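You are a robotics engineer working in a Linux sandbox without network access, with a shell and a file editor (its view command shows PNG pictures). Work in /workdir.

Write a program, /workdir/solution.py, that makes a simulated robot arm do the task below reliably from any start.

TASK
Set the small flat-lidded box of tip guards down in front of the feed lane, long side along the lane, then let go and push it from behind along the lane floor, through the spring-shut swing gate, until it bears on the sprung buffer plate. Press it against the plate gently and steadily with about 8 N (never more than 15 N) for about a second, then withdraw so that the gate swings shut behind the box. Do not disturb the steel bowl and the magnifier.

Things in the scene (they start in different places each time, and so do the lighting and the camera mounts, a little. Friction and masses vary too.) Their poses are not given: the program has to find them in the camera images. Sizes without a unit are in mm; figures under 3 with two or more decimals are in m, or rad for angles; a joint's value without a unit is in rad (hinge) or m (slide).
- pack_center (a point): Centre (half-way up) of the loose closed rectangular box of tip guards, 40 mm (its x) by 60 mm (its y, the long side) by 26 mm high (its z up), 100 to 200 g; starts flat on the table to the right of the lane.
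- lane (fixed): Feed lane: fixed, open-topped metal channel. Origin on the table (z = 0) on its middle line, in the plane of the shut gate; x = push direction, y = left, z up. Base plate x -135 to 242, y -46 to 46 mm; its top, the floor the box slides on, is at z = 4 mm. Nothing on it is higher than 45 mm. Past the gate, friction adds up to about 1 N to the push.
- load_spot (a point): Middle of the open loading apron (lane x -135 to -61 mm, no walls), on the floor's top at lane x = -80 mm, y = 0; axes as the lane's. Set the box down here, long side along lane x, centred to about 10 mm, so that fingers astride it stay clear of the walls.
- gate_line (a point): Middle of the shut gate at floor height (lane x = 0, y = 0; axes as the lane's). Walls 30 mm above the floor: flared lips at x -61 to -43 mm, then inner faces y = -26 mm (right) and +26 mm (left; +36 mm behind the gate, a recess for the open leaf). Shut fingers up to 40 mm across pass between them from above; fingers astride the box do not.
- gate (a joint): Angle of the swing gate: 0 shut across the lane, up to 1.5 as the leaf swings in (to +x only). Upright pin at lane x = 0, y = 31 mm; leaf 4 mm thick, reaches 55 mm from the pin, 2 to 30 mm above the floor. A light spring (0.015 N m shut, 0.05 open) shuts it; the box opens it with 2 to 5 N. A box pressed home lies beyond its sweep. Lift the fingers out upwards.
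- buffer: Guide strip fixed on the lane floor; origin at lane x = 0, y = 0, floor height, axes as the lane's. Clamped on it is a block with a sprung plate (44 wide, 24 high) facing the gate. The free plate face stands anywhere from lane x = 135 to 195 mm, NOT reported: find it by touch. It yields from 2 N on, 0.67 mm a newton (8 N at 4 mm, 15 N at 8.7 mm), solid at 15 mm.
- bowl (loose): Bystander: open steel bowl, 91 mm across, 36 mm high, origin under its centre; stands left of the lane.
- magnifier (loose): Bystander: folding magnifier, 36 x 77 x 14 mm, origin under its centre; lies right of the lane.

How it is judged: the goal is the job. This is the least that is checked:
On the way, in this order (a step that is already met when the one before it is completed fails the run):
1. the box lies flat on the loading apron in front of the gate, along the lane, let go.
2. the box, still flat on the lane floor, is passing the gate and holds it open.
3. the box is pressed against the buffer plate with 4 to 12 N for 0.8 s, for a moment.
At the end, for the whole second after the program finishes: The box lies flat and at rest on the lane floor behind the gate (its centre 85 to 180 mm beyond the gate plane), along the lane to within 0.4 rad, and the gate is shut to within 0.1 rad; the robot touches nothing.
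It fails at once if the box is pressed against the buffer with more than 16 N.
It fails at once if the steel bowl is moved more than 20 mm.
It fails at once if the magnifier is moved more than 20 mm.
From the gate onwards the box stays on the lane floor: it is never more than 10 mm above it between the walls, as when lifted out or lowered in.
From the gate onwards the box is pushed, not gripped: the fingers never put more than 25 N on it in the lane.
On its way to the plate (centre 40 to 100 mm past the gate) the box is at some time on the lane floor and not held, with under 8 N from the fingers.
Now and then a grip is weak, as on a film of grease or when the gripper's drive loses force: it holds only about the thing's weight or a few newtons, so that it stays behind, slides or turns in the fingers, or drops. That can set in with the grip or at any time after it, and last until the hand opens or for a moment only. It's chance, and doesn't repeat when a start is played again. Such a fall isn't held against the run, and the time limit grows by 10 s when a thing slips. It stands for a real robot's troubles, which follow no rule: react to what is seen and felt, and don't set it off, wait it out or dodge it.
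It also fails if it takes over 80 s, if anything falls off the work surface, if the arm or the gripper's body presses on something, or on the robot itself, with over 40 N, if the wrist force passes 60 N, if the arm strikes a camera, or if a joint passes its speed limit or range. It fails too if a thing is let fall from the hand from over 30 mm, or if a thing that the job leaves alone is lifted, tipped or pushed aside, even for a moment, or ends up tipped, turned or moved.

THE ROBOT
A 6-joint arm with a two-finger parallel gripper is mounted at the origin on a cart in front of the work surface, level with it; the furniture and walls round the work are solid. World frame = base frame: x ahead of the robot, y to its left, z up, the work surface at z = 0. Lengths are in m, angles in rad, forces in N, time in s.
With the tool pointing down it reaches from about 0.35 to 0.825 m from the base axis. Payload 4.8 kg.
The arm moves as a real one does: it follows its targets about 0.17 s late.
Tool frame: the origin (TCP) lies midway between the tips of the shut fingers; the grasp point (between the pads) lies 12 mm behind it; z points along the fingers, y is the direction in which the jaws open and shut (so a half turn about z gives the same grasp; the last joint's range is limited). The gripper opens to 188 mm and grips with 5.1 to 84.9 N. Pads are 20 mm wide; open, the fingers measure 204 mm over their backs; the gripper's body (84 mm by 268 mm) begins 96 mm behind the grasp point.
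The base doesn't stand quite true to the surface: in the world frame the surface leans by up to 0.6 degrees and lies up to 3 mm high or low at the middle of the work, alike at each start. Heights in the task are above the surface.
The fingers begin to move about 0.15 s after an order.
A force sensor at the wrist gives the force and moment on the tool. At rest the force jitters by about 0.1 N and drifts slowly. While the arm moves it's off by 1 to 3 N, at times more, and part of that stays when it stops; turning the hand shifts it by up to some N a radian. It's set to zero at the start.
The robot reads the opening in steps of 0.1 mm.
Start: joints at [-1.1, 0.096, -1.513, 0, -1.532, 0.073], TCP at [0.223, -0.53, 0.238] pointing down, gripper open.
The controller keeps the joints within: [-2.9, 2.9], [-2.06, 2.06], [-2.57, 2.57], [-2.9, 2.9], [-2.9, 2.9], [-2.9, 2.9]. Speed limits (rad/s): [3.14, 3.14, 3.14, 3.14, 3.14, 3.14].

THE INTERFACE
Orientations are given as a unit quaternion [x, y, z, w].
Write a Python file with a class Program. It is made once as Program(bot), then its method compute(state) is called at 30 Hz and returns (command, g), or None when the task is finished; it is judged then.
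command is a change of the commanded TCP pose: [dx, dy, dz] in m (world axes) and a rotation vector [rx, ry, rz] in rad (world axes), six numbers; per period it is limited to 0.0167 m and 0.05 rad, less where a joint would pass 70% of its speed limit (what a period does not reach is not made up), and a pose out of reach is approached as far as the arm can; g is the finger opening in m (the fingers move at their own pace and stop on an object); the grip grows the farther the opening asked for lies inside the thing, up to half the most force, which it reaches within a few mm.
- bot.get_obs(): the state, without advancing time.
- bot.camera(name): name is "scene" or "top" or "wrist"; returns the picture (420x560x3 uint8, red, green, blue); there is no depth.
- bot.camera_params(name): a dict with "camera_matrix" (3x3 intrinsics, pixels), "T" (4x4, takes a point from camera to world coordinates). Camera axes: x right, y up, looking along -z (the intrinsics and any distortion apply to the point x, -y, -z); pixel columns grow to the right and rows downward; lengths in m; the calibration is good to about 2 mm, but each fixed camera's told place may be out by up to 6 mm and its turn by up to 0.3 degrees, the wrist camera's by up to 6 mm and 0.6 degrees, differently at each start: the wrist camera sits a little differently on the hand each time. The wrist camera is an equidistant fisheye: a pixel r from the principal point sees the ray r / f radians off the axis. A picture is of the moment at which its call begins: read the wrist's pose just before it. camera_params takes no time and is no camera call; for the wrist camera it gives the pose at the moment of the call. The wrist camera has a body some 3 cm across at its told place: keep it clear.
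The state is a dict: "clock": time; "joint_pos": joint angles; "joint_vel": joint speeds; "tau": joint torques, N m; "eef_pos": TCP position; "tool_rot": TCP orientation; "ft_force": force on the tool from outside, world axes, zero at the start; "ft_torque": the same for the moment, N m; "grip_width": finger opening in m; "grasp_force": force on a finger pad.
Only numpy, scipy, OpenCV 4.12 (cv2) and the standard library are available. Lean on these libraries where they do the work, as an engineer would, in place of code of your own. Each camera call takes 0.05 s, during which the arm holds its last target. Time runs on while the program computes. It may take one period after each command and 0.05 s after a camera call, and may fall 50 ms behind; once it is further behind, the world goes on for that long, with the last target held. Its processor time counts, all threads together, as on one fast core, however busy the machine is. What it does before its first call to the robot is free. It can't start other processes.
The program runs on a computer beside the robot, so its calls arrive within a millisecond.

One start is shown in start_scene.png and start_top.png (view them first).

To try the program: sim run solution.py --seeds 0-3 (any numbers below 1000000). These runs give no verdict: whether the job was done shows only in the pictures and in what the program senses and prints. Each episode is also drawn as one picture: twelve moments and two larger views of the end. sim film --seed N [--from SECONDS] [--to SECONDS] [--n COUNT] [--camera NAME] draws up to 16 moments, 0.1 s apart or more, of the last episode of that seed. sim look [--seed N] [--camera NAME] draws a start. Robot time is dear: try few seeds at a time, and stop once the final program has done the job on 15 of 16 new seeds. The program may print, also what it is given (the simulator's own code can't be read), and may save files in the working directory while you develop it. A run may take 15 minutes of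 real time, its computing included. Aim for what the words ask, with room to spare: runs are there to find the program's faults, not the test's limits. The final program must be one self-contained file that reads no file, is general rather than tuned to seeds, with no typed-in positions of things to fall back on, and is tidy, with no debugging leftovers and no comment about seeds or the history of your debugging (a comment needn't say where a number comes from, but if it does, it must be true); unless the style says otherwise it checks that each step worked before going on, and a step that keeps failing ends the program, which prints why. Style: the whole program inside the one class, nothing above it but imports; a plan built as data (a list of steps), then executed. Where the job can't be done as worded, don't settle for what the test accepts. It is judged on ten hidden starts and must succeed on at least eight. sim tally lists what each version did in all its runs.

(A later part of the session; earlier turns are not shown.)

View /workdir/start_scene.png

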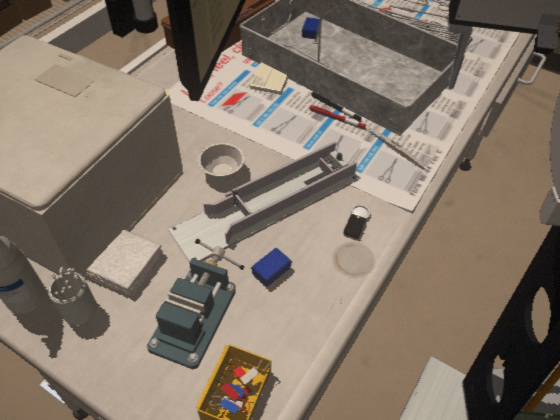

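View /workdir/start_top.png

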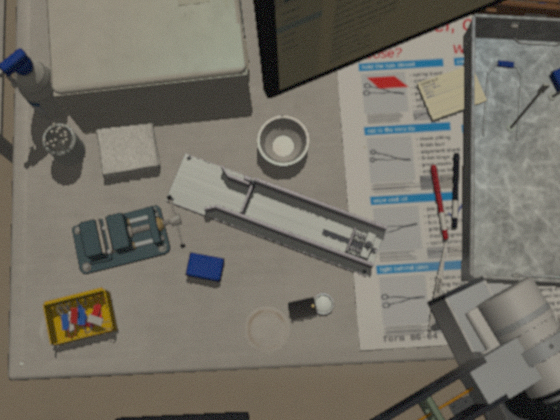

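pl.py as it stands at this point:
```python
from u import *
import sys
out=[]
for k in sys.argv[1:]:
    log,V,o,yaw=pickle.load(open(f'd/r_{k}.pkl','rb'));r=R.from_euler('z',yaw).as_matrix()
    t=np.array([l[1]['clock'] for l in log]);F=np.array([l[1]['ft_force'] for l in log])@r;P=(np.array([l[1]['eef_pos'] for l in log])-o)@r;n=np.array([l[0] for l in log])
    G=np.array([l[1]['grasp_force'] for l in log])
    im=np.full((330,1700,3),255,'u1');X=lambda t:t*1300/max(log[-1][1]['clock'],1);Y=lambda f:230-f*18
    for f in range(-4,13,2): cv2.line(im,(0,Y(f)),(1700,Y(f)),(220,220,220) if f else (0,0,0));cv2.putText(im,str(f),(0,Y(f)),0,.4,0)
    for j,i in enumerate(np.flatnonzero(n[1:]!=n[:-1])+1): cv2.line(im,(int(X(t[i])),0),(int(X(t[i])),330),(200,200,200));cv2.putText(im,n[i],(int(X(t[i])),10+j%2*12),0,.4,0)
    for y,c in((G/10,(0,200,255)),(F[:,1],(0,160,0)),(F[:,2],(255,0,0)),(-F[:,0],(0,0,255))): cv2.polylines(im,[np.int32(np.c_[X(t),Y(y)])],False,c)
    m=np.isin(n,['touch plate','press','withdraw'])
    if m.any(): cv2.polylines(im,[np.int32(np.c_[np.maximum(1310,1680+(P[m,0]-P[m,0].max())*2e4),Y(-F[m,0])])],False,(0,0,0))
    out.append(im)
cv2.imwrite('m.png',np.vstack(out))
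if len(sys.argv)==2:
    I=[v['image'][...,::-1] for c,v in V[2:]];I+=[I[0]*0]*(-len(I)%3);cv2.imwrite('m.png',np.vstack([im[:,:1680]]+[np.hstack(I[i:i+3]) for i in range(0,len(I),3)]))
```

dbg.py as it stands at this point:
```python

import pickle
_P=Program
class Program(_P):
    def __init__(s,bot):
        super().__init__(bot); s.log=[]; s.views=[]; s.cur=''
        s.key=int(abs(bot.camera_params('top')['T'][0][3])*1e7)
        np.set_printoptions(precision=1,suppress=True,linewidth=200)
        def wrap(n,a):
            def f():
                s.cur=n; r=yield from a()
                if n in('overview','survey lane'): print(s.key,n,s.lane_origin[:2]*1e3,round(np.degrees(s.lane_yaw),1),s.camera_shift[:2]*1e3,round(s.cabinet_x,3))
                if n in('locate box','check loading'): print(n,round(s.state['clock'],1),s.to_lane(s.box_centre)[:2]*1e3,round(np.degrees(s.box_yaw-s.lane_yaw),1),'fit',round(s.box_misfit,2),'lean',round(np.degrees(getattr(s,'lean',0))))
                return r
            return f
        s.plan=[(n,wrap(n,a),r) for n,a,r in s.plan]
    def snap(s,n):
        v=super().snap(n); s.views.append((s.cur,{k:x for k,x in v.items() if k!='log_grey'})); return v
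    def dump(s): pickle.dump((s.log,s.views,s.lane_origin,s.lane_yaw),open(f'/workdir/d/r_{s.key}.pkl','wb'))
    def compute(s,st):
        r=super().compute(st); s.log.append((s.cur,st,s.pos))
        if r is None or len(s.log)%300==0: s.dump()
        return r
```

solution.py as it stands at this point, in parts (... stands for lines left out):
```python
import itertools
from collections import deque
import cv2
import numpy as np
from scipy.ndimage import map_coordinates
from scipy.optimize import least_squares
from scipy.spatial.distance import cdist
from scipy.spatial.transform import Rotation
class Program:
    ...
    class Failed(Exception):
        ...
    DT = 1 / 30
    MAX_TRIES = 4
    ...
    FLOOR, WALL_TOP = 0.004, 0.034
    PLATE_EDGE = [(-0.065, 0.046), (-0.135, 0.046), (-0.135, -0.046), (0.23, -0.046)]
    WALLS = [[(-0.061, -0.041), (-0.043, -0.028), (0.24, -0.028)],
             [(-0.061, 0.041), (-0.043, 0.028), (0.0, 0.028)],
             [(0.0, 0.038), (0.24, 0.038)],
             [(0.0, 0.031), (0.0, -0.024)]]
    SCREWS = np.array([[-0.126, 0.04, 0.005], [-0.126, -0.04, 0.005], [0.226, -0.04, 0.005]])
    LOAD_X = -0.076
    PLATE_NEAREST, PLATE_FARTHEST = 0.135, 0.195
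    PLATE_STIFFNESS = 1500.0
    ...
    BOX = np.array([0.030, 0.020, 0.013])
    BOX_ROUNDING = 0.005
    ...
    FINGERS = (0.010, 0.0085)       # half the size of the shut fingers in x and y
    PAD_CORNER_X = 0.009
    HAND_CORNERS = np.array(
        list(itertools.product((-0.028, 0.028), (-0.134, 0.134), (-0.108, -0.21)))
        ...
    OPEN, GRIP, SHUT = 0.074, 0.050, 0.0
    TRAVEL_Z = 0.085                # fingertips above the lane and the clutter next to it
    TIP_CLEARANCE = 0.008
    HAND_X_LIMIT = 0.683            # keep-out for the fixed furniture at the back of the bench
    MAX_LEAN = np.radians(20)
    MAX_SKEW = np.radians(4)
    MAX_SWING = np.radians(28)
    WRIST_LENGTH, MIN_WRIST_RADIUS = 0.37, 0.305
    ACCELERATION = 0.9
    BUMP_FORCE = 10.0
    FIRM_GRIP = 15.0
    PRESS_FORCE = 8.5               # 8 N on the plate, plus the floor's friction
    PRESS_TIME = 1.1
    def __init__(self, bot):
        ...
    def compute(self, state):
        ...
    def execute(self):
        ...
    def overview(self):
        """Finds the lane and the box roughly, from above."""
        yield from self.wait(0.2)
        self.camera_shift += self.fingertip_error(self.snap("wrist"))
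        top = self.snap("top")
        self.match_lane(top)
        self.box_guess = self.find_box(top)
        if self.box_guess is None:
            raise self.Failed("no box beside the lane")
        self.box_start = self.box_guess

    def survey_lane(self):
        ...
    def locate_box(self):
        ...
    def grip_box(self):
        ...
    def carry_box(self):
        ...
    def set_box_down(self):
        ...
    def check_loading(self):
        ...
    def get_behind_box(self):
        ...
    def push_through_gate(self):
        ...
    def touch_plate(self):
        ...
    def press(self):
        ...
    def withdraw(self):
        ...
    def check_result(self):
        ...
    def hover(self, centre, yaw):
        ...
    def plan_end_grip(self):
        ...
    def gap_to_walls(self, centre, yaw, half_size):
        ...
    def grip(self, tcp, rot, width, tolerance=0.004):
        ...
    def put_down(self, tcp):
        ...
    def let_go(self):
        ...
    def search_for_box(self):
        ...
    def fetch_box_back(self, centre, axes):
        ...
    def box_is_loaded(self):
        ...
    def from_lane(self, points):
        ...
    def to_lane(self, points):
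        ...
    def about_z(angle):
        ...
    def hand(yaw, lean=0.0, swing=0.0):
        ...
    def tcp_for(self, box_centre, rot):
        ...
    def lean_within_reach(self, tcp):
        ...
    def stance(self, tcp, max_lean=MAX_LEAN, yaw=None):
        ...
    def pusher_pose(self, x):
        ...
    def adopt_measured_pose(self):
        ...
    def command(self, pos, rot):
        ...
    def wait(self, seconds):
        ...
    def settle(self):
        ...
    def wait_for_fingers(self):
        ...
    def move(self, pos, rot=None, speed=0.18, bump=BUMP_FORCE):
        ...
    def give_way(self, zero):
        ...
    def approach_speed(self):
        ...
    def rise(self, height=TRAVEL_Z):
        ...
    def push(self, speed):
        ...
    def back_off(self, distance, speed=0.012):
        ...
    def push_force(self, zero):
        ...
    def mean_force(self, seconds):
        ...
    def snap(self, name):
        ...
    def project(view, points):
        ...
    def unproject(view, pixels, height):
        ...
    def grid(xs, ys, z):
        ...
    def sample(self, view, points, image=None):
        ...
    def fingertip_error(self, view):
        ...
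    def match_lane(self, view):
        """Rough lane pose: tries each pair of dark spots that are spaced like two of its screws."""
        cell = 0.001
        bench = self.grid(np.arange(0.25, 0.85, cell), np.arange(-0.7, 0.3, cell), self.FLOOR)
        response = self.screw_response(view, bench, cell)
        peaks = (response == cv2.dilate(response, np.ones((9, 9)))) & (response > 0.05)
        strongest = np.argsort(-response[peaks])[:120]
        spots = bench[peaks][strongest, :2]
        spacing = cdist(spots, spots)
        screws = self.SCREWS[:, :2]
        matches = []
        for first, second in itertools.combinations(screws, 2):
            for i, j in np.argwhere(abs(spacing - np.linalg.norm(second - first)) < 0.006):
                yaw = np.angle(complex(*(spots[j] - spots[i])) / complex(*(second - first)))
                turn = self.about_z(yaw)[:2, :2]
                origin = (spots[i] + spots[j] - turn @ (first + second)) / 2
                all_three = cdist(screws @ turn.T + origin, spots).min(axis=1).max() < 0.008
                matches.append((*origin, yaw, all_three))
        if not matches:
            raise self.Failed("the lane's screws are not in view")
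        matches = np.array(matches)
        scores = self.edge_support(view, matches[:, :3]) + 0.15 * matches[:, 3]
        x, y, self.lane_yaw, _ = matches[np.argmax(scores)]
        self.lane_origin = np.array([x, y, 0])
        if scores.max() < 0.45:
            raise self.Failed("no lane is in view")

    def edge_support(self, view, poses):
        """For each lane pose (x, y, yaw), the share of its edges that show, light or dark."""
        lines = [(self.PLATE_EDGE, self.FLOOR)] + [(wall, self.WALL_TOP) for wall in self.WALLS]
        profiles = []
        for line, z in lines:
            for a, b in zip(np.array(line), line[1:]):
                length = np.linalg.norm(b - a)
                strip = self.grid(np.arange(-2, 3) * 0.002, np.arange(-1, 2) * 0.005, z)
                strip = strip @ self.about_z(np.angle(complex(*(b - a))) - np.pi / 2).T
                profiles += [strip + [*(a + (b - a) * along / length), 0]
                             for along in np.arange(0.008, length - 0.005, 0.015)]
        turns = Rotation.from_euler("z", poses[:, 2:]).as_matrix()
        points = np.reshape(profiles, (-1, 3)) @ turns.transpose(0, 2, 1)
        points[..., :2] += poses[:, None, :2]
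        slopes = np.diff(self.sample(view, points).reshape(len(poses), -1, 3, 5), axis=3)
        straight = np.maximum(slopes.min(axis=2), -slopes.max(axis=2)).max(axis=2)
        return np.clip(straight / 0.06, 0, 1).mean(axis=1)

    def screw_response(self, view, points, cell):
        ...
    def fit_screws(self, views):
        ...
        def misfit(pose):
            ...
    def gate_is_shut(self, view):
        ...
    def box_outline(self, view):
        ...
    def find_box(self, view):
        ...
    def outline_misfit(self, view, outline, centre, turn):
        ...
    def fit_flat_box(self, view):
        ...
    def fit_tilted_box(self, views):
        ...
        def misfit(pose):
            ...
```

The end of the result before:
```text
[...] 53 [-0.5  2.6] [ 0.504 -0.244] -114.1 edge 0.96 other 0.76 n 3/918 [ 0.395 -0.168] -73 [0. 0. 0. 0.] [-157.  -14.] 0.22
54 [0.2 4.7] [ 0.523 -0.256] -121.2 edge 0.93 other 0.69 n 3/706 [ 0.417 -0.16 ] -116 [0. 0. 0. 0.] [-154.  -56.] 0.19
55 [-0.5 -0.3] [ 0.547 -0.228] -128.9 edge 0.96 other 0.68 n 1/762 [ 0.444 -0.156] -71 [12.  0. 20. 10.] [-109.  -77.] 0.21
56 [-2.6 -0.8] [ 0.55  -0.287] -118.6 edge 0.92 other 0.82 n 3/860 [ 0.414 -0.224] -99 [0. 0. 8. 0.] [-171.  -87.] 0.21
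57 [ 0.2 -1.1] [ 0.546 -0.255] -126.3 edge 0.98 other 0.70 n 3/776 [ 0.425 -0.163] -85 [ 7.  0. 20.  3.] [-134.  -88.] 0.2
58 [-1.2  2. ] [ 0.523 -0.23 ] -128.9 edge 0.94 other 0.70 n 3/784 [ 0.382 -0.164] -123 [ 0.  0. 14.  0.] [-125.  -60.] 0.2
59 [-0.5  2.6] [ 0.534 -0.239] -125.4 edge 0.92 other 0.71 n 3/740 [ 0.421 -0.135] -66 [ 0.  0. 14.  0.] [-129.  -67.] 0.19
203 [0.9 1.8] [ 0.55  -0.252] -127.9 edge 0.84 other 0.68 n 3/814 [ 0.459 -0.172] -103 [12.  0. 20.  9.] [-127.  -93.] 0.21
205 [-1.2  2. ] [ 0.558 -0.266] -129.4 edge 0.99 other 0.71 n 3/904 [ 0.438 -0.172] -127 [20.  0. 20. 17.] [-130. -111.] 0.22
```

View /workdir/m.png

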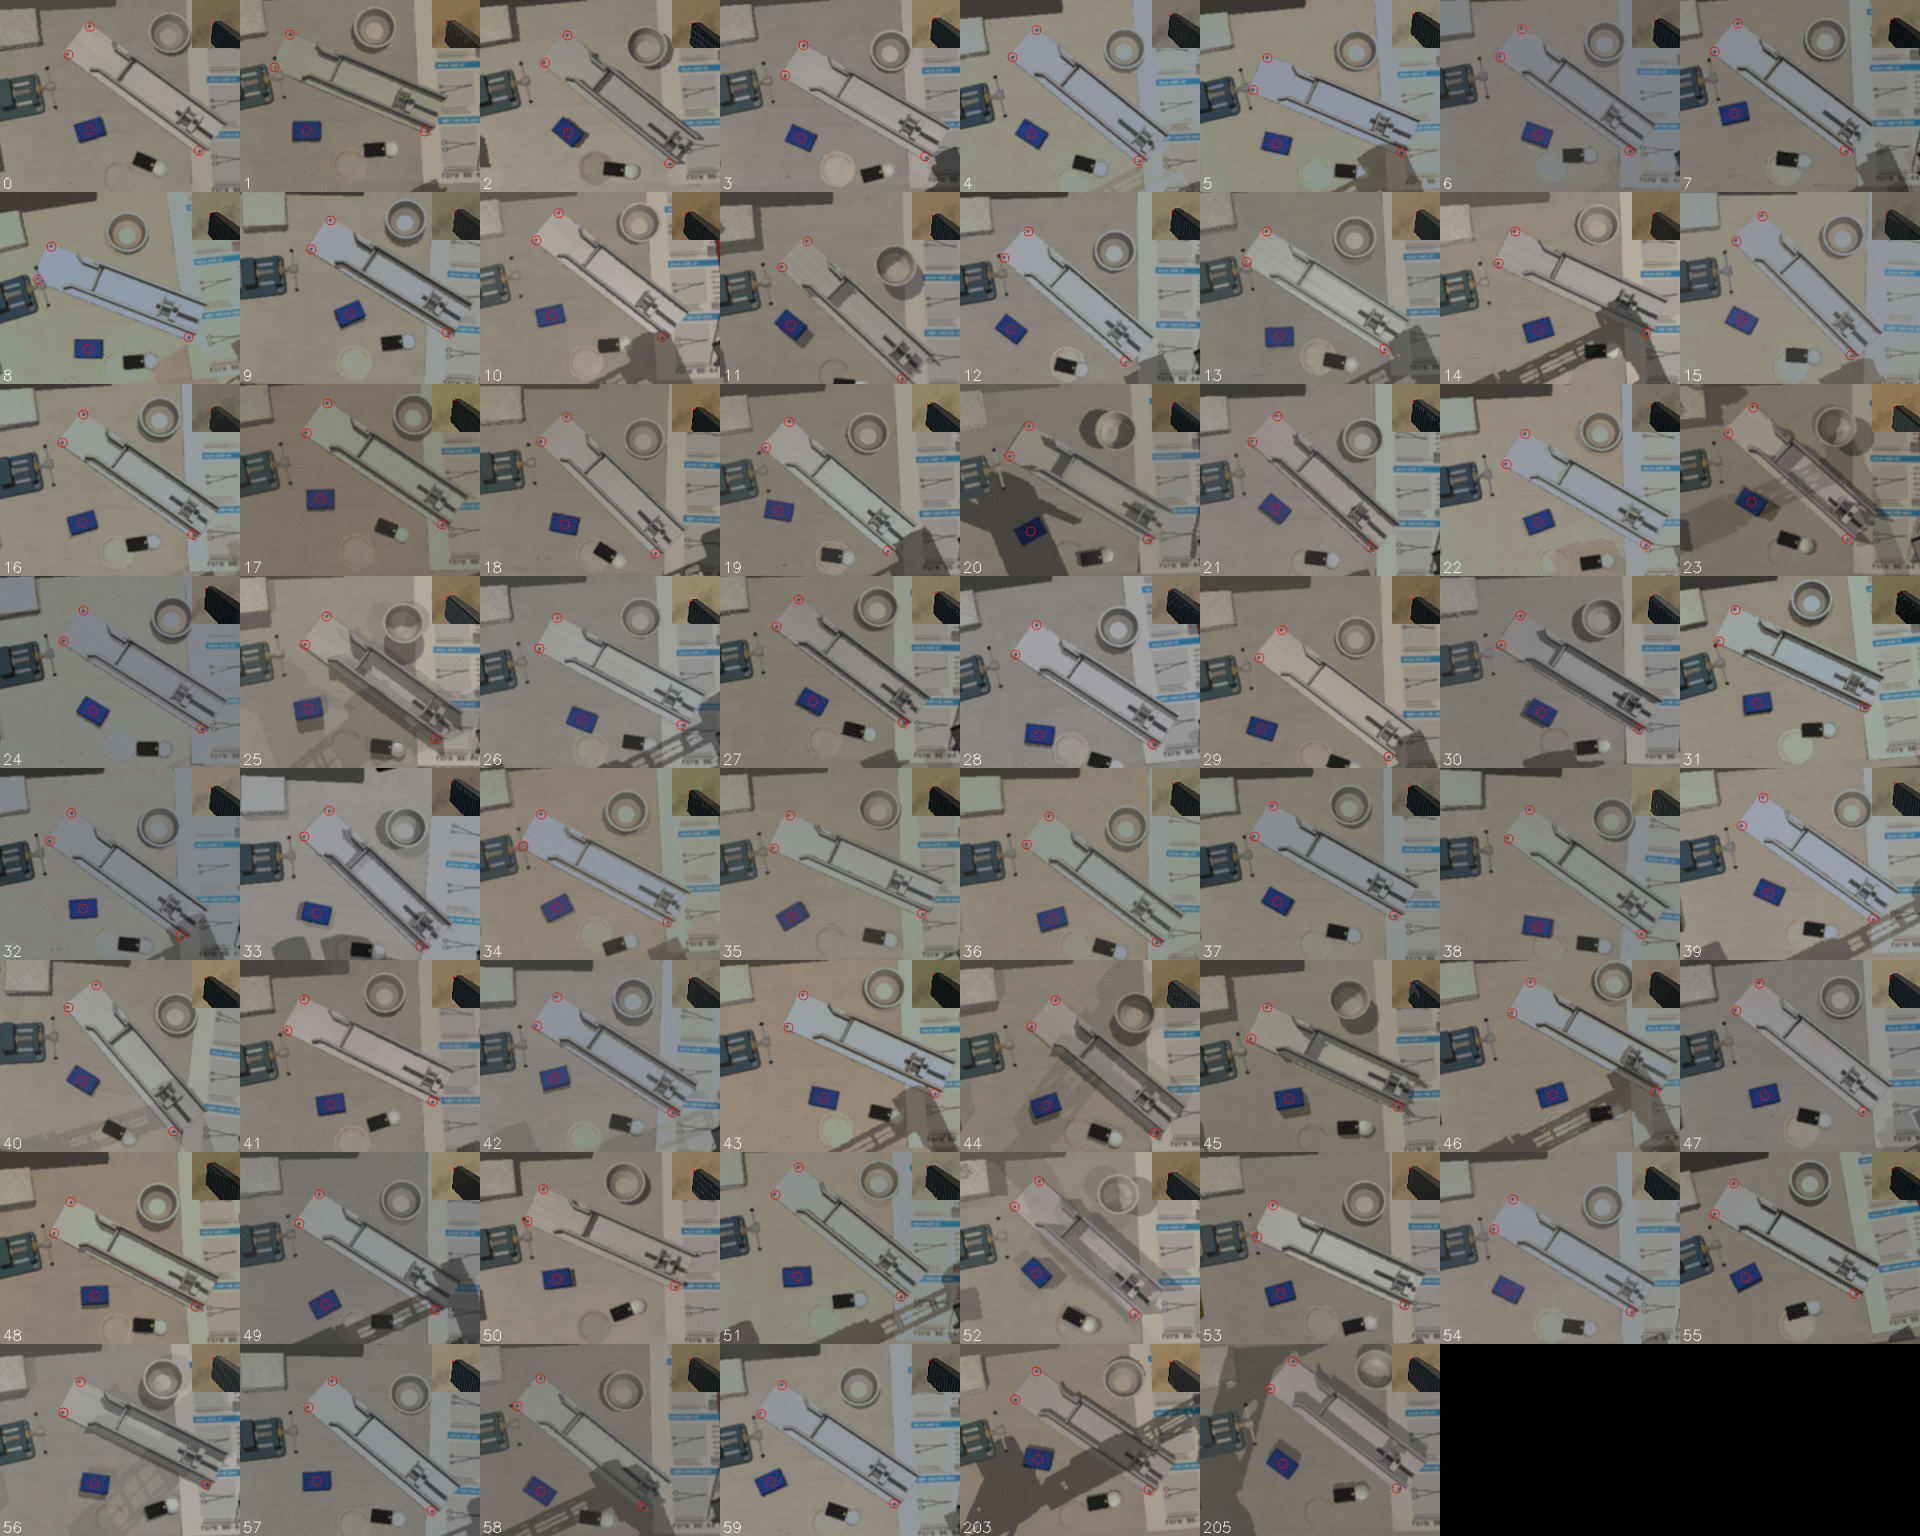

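```bash
cd /workdir; python3 - <<'E'
s=open('solution.py').read()
i=s.index("        scores = self.edge_support");j=s.index("    def edge_support")
s=s[:i]+'''        scores = self.edge_support(view, matches[:, :3]) + 0.08 * matches[:, 3]
        for best in np.argsort(-scores)[:8]:
            x, y, self.lane_yaw, _ = matches[best]
            self.lane_origin = np.array([x, y, 0])
            box = self.find_box(view)
            if scores[best] > 0.7 and box is not None and self.to_lane(box[0])[1] < -0.05:
                return
        raise self.Failed("no lane with a box on its right is in view")

'''+s[j:]
a='''        self.box_guess = self.find_box(top)
        if self.box_guess is None:
            raise self.Failed("no box beside the lane")
        self.box_start = self.box_guess
'''
assert a in s
s=s.replace(a,"        self.box_start = self.box_guess = self.find_box(top)\n")
open('solution.py','w').write(s)
E
python3 off2.py > o.txt; grep -c edge o.txt; grep FAIL o.txt; grep -o 'edge [0-9.]*' o.txt | sort | head -2
sed -i "s/,'fit',round(s.box_misfit,2)//" dbg.py; cat solution.py dbg.py > dev.py; sim run dev.py --seeds 203,205,20,53 | sed 's/(forces.*limit)//'; python3 pl.py 2353962 2416210 $(awk '$1==20||$1==53{print $2}' d/keys.txt)
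```

View /workdir/m.png

```text
62
edge 0.82
edge 0.84
seed 203: stopped at 0.30 s: the program stopped with an error, or used up its computing time (0.3 s)
  peaks : {'wrist_N': 2.12, 'joint_speed': 0.01}
  printed:
    Traceback (most recent call last):
      File "/workdir/dev.py", line 742, in compute
        r=super().compute(st); s.log.append((s.cur,st,s.pos))
      File "/workdir/dev.py", line 102, in compute
        return next(self.runner, None)
      File "/workdir/dev.py", line 110, in execute
        skip_to = yield from action()
                  ^^^^^^^^^^^^^^^^^^^
      File "/workdir/dev.py", line 733, in f
        if n in('overview','survey lane'): print(s.key,n,s.lane_origin[:2]*1e3,round(np.degrees(s.lane_yaw),1),s.camera_shift[:2]*1e3,round(s.cabinet_x,3))
                                                                                                                                            ^^^^^^^^^^^
    AttributeError: 'Program' object has no attribute 'cabinet_x'
seed 205: stopped at 0.30 s: the program stopped with an error, or used up its computing time (0.3 s)
  peaks : {'wrist_N': 2.12, 'joint_speed': 0.01}
  printed:
    Traceback (most recent call last):
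      File "/workdir/dev.py", line 742, in compute
        r=super().compute(st); s.log.append((s.cur,st,s.pos))
      File "/workdir/dev.py", line 102, in compute
        return next(self.runner, None)
      File "/workdir/dev.py", line 110, in execute
        skip_to = yield from action()
                  ^^^^^^^^^^^^^^^^^^^
      File "/workdir/dev.py", line 733, in f
        if n in('overview','survey lane'): print(s.key,n,s.lane_origin[:2]*1e3,round(np.degrees(s.lane_yaw),1),s.camera_shift[:2]*1e3,round(s.cabinet_x,3))
                                                                                                                                            ^^^^^^^^^^^
    AttributeError: 'Program' object has no attribute 'cabinet_x'
seed 20: stopped at 0.30 s: the program stopped with an error, or used up its computing time (0.3 s)
  peaks : {'wrist_N': 2.12, 'joint_speed': 0.01}
  printed:
    Traceback (most recent call last):
      File "/workdir/dev.py", line 742, in compute
        r=super().compute(st); s.log.append((s.cur,st,s.pos))
      File "/workdir/dev.py", line 102, in compute
        return next(self.runner, None)
      File "/workdir/dev.py", line 110, in execute
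        skip_to = yield from action()
                  ^^^^^^^^^^^^^^^^^^^
      File "/workdir/dev.py", line 733, in f
        if n in('overview','survey lane'): print(s.key,n,s.lane_origin[:2]*1e3,round(np.degrees(s.lane_yaw),1),s.camera_shift[:2]*1e3,round(s.cabinet_x,3))
                                                                                                                                            ^^^^^^^^^^^
    AttributeError: 'Program' object has no attribute 'cabinet_x'
seed 53: stopped at 0.30 s: the program stopped with an error, or used up its computing time (0.3 s)
  peaks : {'wrist_N': 2.12, 'joint_speed': 0.01}
  printed:
    Traceback (most recent call last):
      File "/workdir/dev.py", line 742, in compute
        r=super().compute(st); s.log.append((s.cur,st,s.pos))
      File "/workdir/dev.py", line 102, in compute
        return next(self.runner, None)
      File "/workdir/dev.py", line 110, in execute
        skip_to = yield from action()
                  ^^^^^^^^^^^^^^^^^^^
      File "/workdir/dev.py", line 733, in f
        if n in('overview','survey lane'): print(s.key,n,s.lane_origin[:2]*1e3,round(np.degrees(s.lane_yaw),1),s.camera_shift[:2]*1e3,round(s.cabinet_x,3))
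                                                                                                                                            ^^^^^^^^^^^
    AttributeError: 'Program' object has no attribute 'cabinet_x'
4 run
Traceback (most recent call last):
  File "/workdir/pl.py", line 5, in <module>
    log,V,o,yaw=pickle.load(open(f'd/r_{k}.pkl','rb'));r=R.from_euler('z',yaw).as_matrix()
                            ~~~~^^^^^^^^^^^^^^^^^^^^^
FileNotFoundError: [Errno 2] No such file or directory: 'd/r_2353962.pkl'
```

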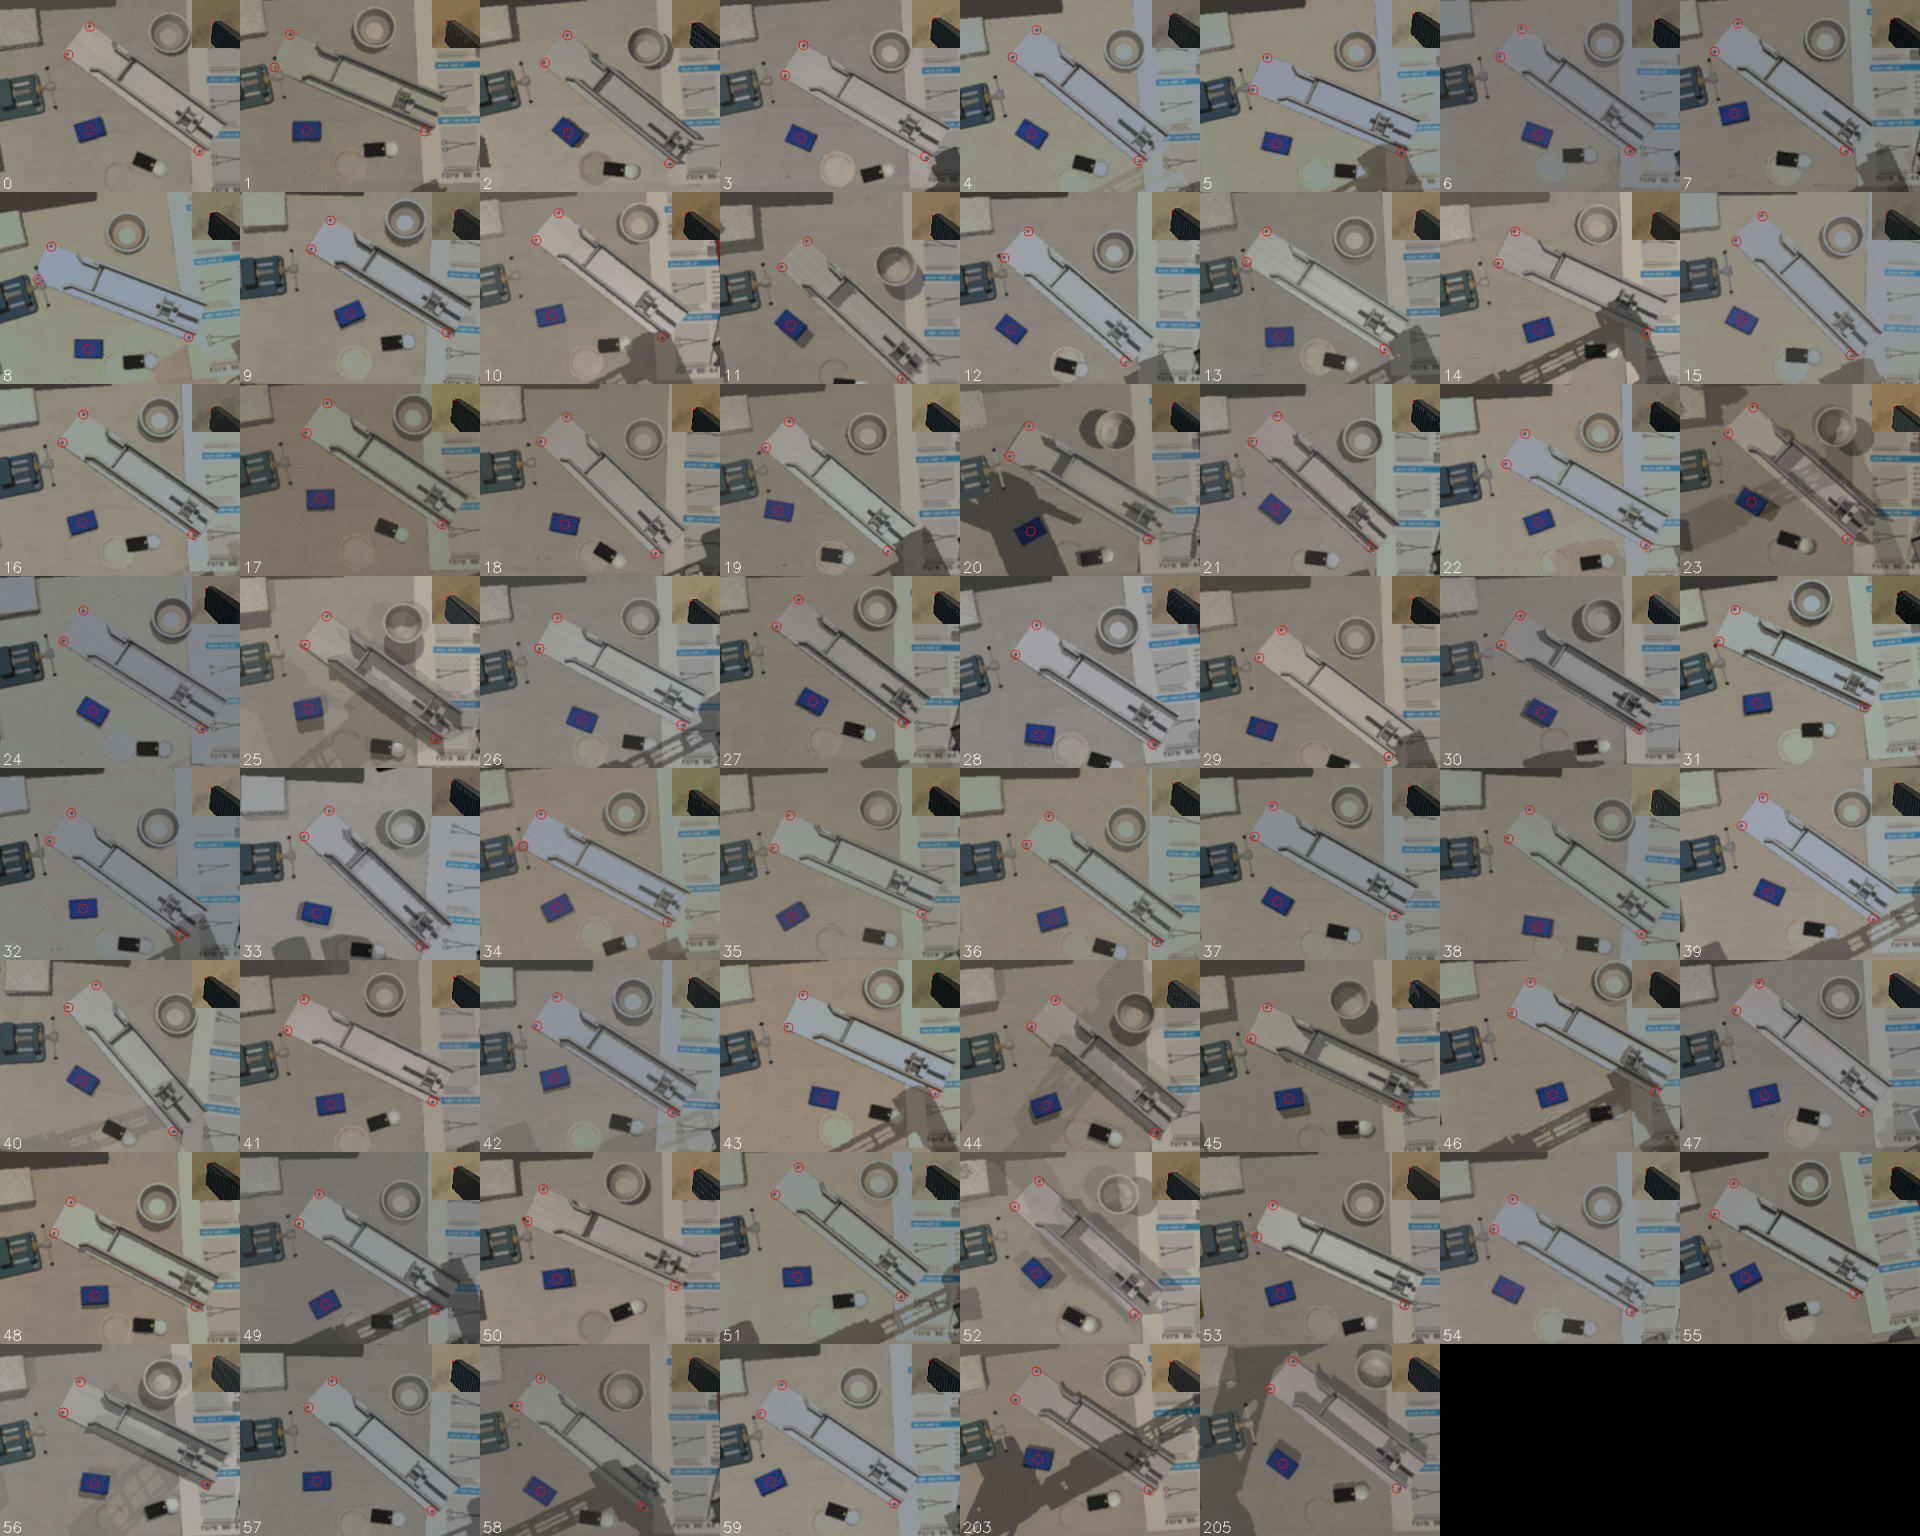

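```bash
cd /workdir; sed -i "s/,round(s.cabinet_x,3)//" dbg.py; cat solution.py dbg.py > dev.py; sim run dev.py --seeds 203,205,20,53 | sed 's/(forces.*limit)//'; python3 pl.py 2353962 2416210 $(awk '$1==20||$1==53{print $2}' d/keys.txt)
```

View /workdir/m.png

```text
seed 203: ran (36.04 s, 0.23 s of it while the program computed)
  peaks : {'wrist_N': 8.28, 'joint_speed': 0.31}
  printed:
    2353962 overview [ 547.8 -253.1] -128.1 [0.9 1.8]
    2353962 survey lane [ 546.6 -262.9] -127.9 [0.9 1.8]
    locate box 5.3 [ -10.2 -118.1] 24.4 lean 10
    check loading 14.7 [-73.4   1.1] -0.1 lean 10
    Pressed with 7.5 to 8.6 N for 1.1 s.
    Done: the box is home and the gate is shut.
seed 205: ran (37.05 s, 0.27 s of it while the program computed)
  peaks : {'wrist_N': 8.83, 'joint_speed': 0.21}
  printed:
    2416210 overview [ 558.9 -267.1] -128.9 [-1.2  2. ]
    2416210 survey lane [ 559.6 -267.9] -128.7 [-1.2  2. ]
    locate box 5.4 [  -0.1 -153.5] 1.7 lean 20
    check loading 15.3 [-77.2   1.2] -0.4 lean 20
    Pressed with 7.5 to 8.5 N for 1.1 s.
    Done: the box is home and the gate is shut.
seed 20: ran (39.56 s, 0.21 s of it while the program computed)
  peaks : {'wrist_N': 8.69, 'joint_speed': 0.38}
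  printed:
    2708852 overview [ 519.7 -259. ] -122.3 [ 3.  -0.6]
    2708852 survey lane [ 521.9 -251.8] -121.7 [ 3.  -0.6]
    locate box 6.2 [   0.4 -158. ] 60.1 lean 0
    check loading 16.0 [-77.3   0.1] 0.0 lean 0
    Pressed with 7.6 to 8.4 N for 1.1 s.
    Done: the box is home and the gate is shut.
seed 53: ran (38.43 s, 0.24 s of it while the program computed)
  peaks : {'wrist_N': 8.69, 'joint_speed': 0.37}
  printed:
    2435651 overview [ 503.3 -243.3] -113.9 [-0.5  2.6]
    2435651 survey lane [ 503.8 -239.8] -114.0 [-0.5  2.6]
    locate box 5.6 [ -25.6 -128.7] 40.9 lean 0
    check loading 14.8 [-75.2  -0.2] -0.0 lean 0
    Pressed with 7.5 to 8.5 N for 1.1 s.
    Done: the box is home and the gate is shut.
seed 20 drawn, picture: /workdir/pics/film_99_20.png
seed 53 drawn, picture: /workdir/pics/film_99_53.png
seed 203 drawn, picture: /workdir/pics/film_99_203.png
seed 205 drawn, picture: /workdir/pics/film_99_205.png
4 run
```

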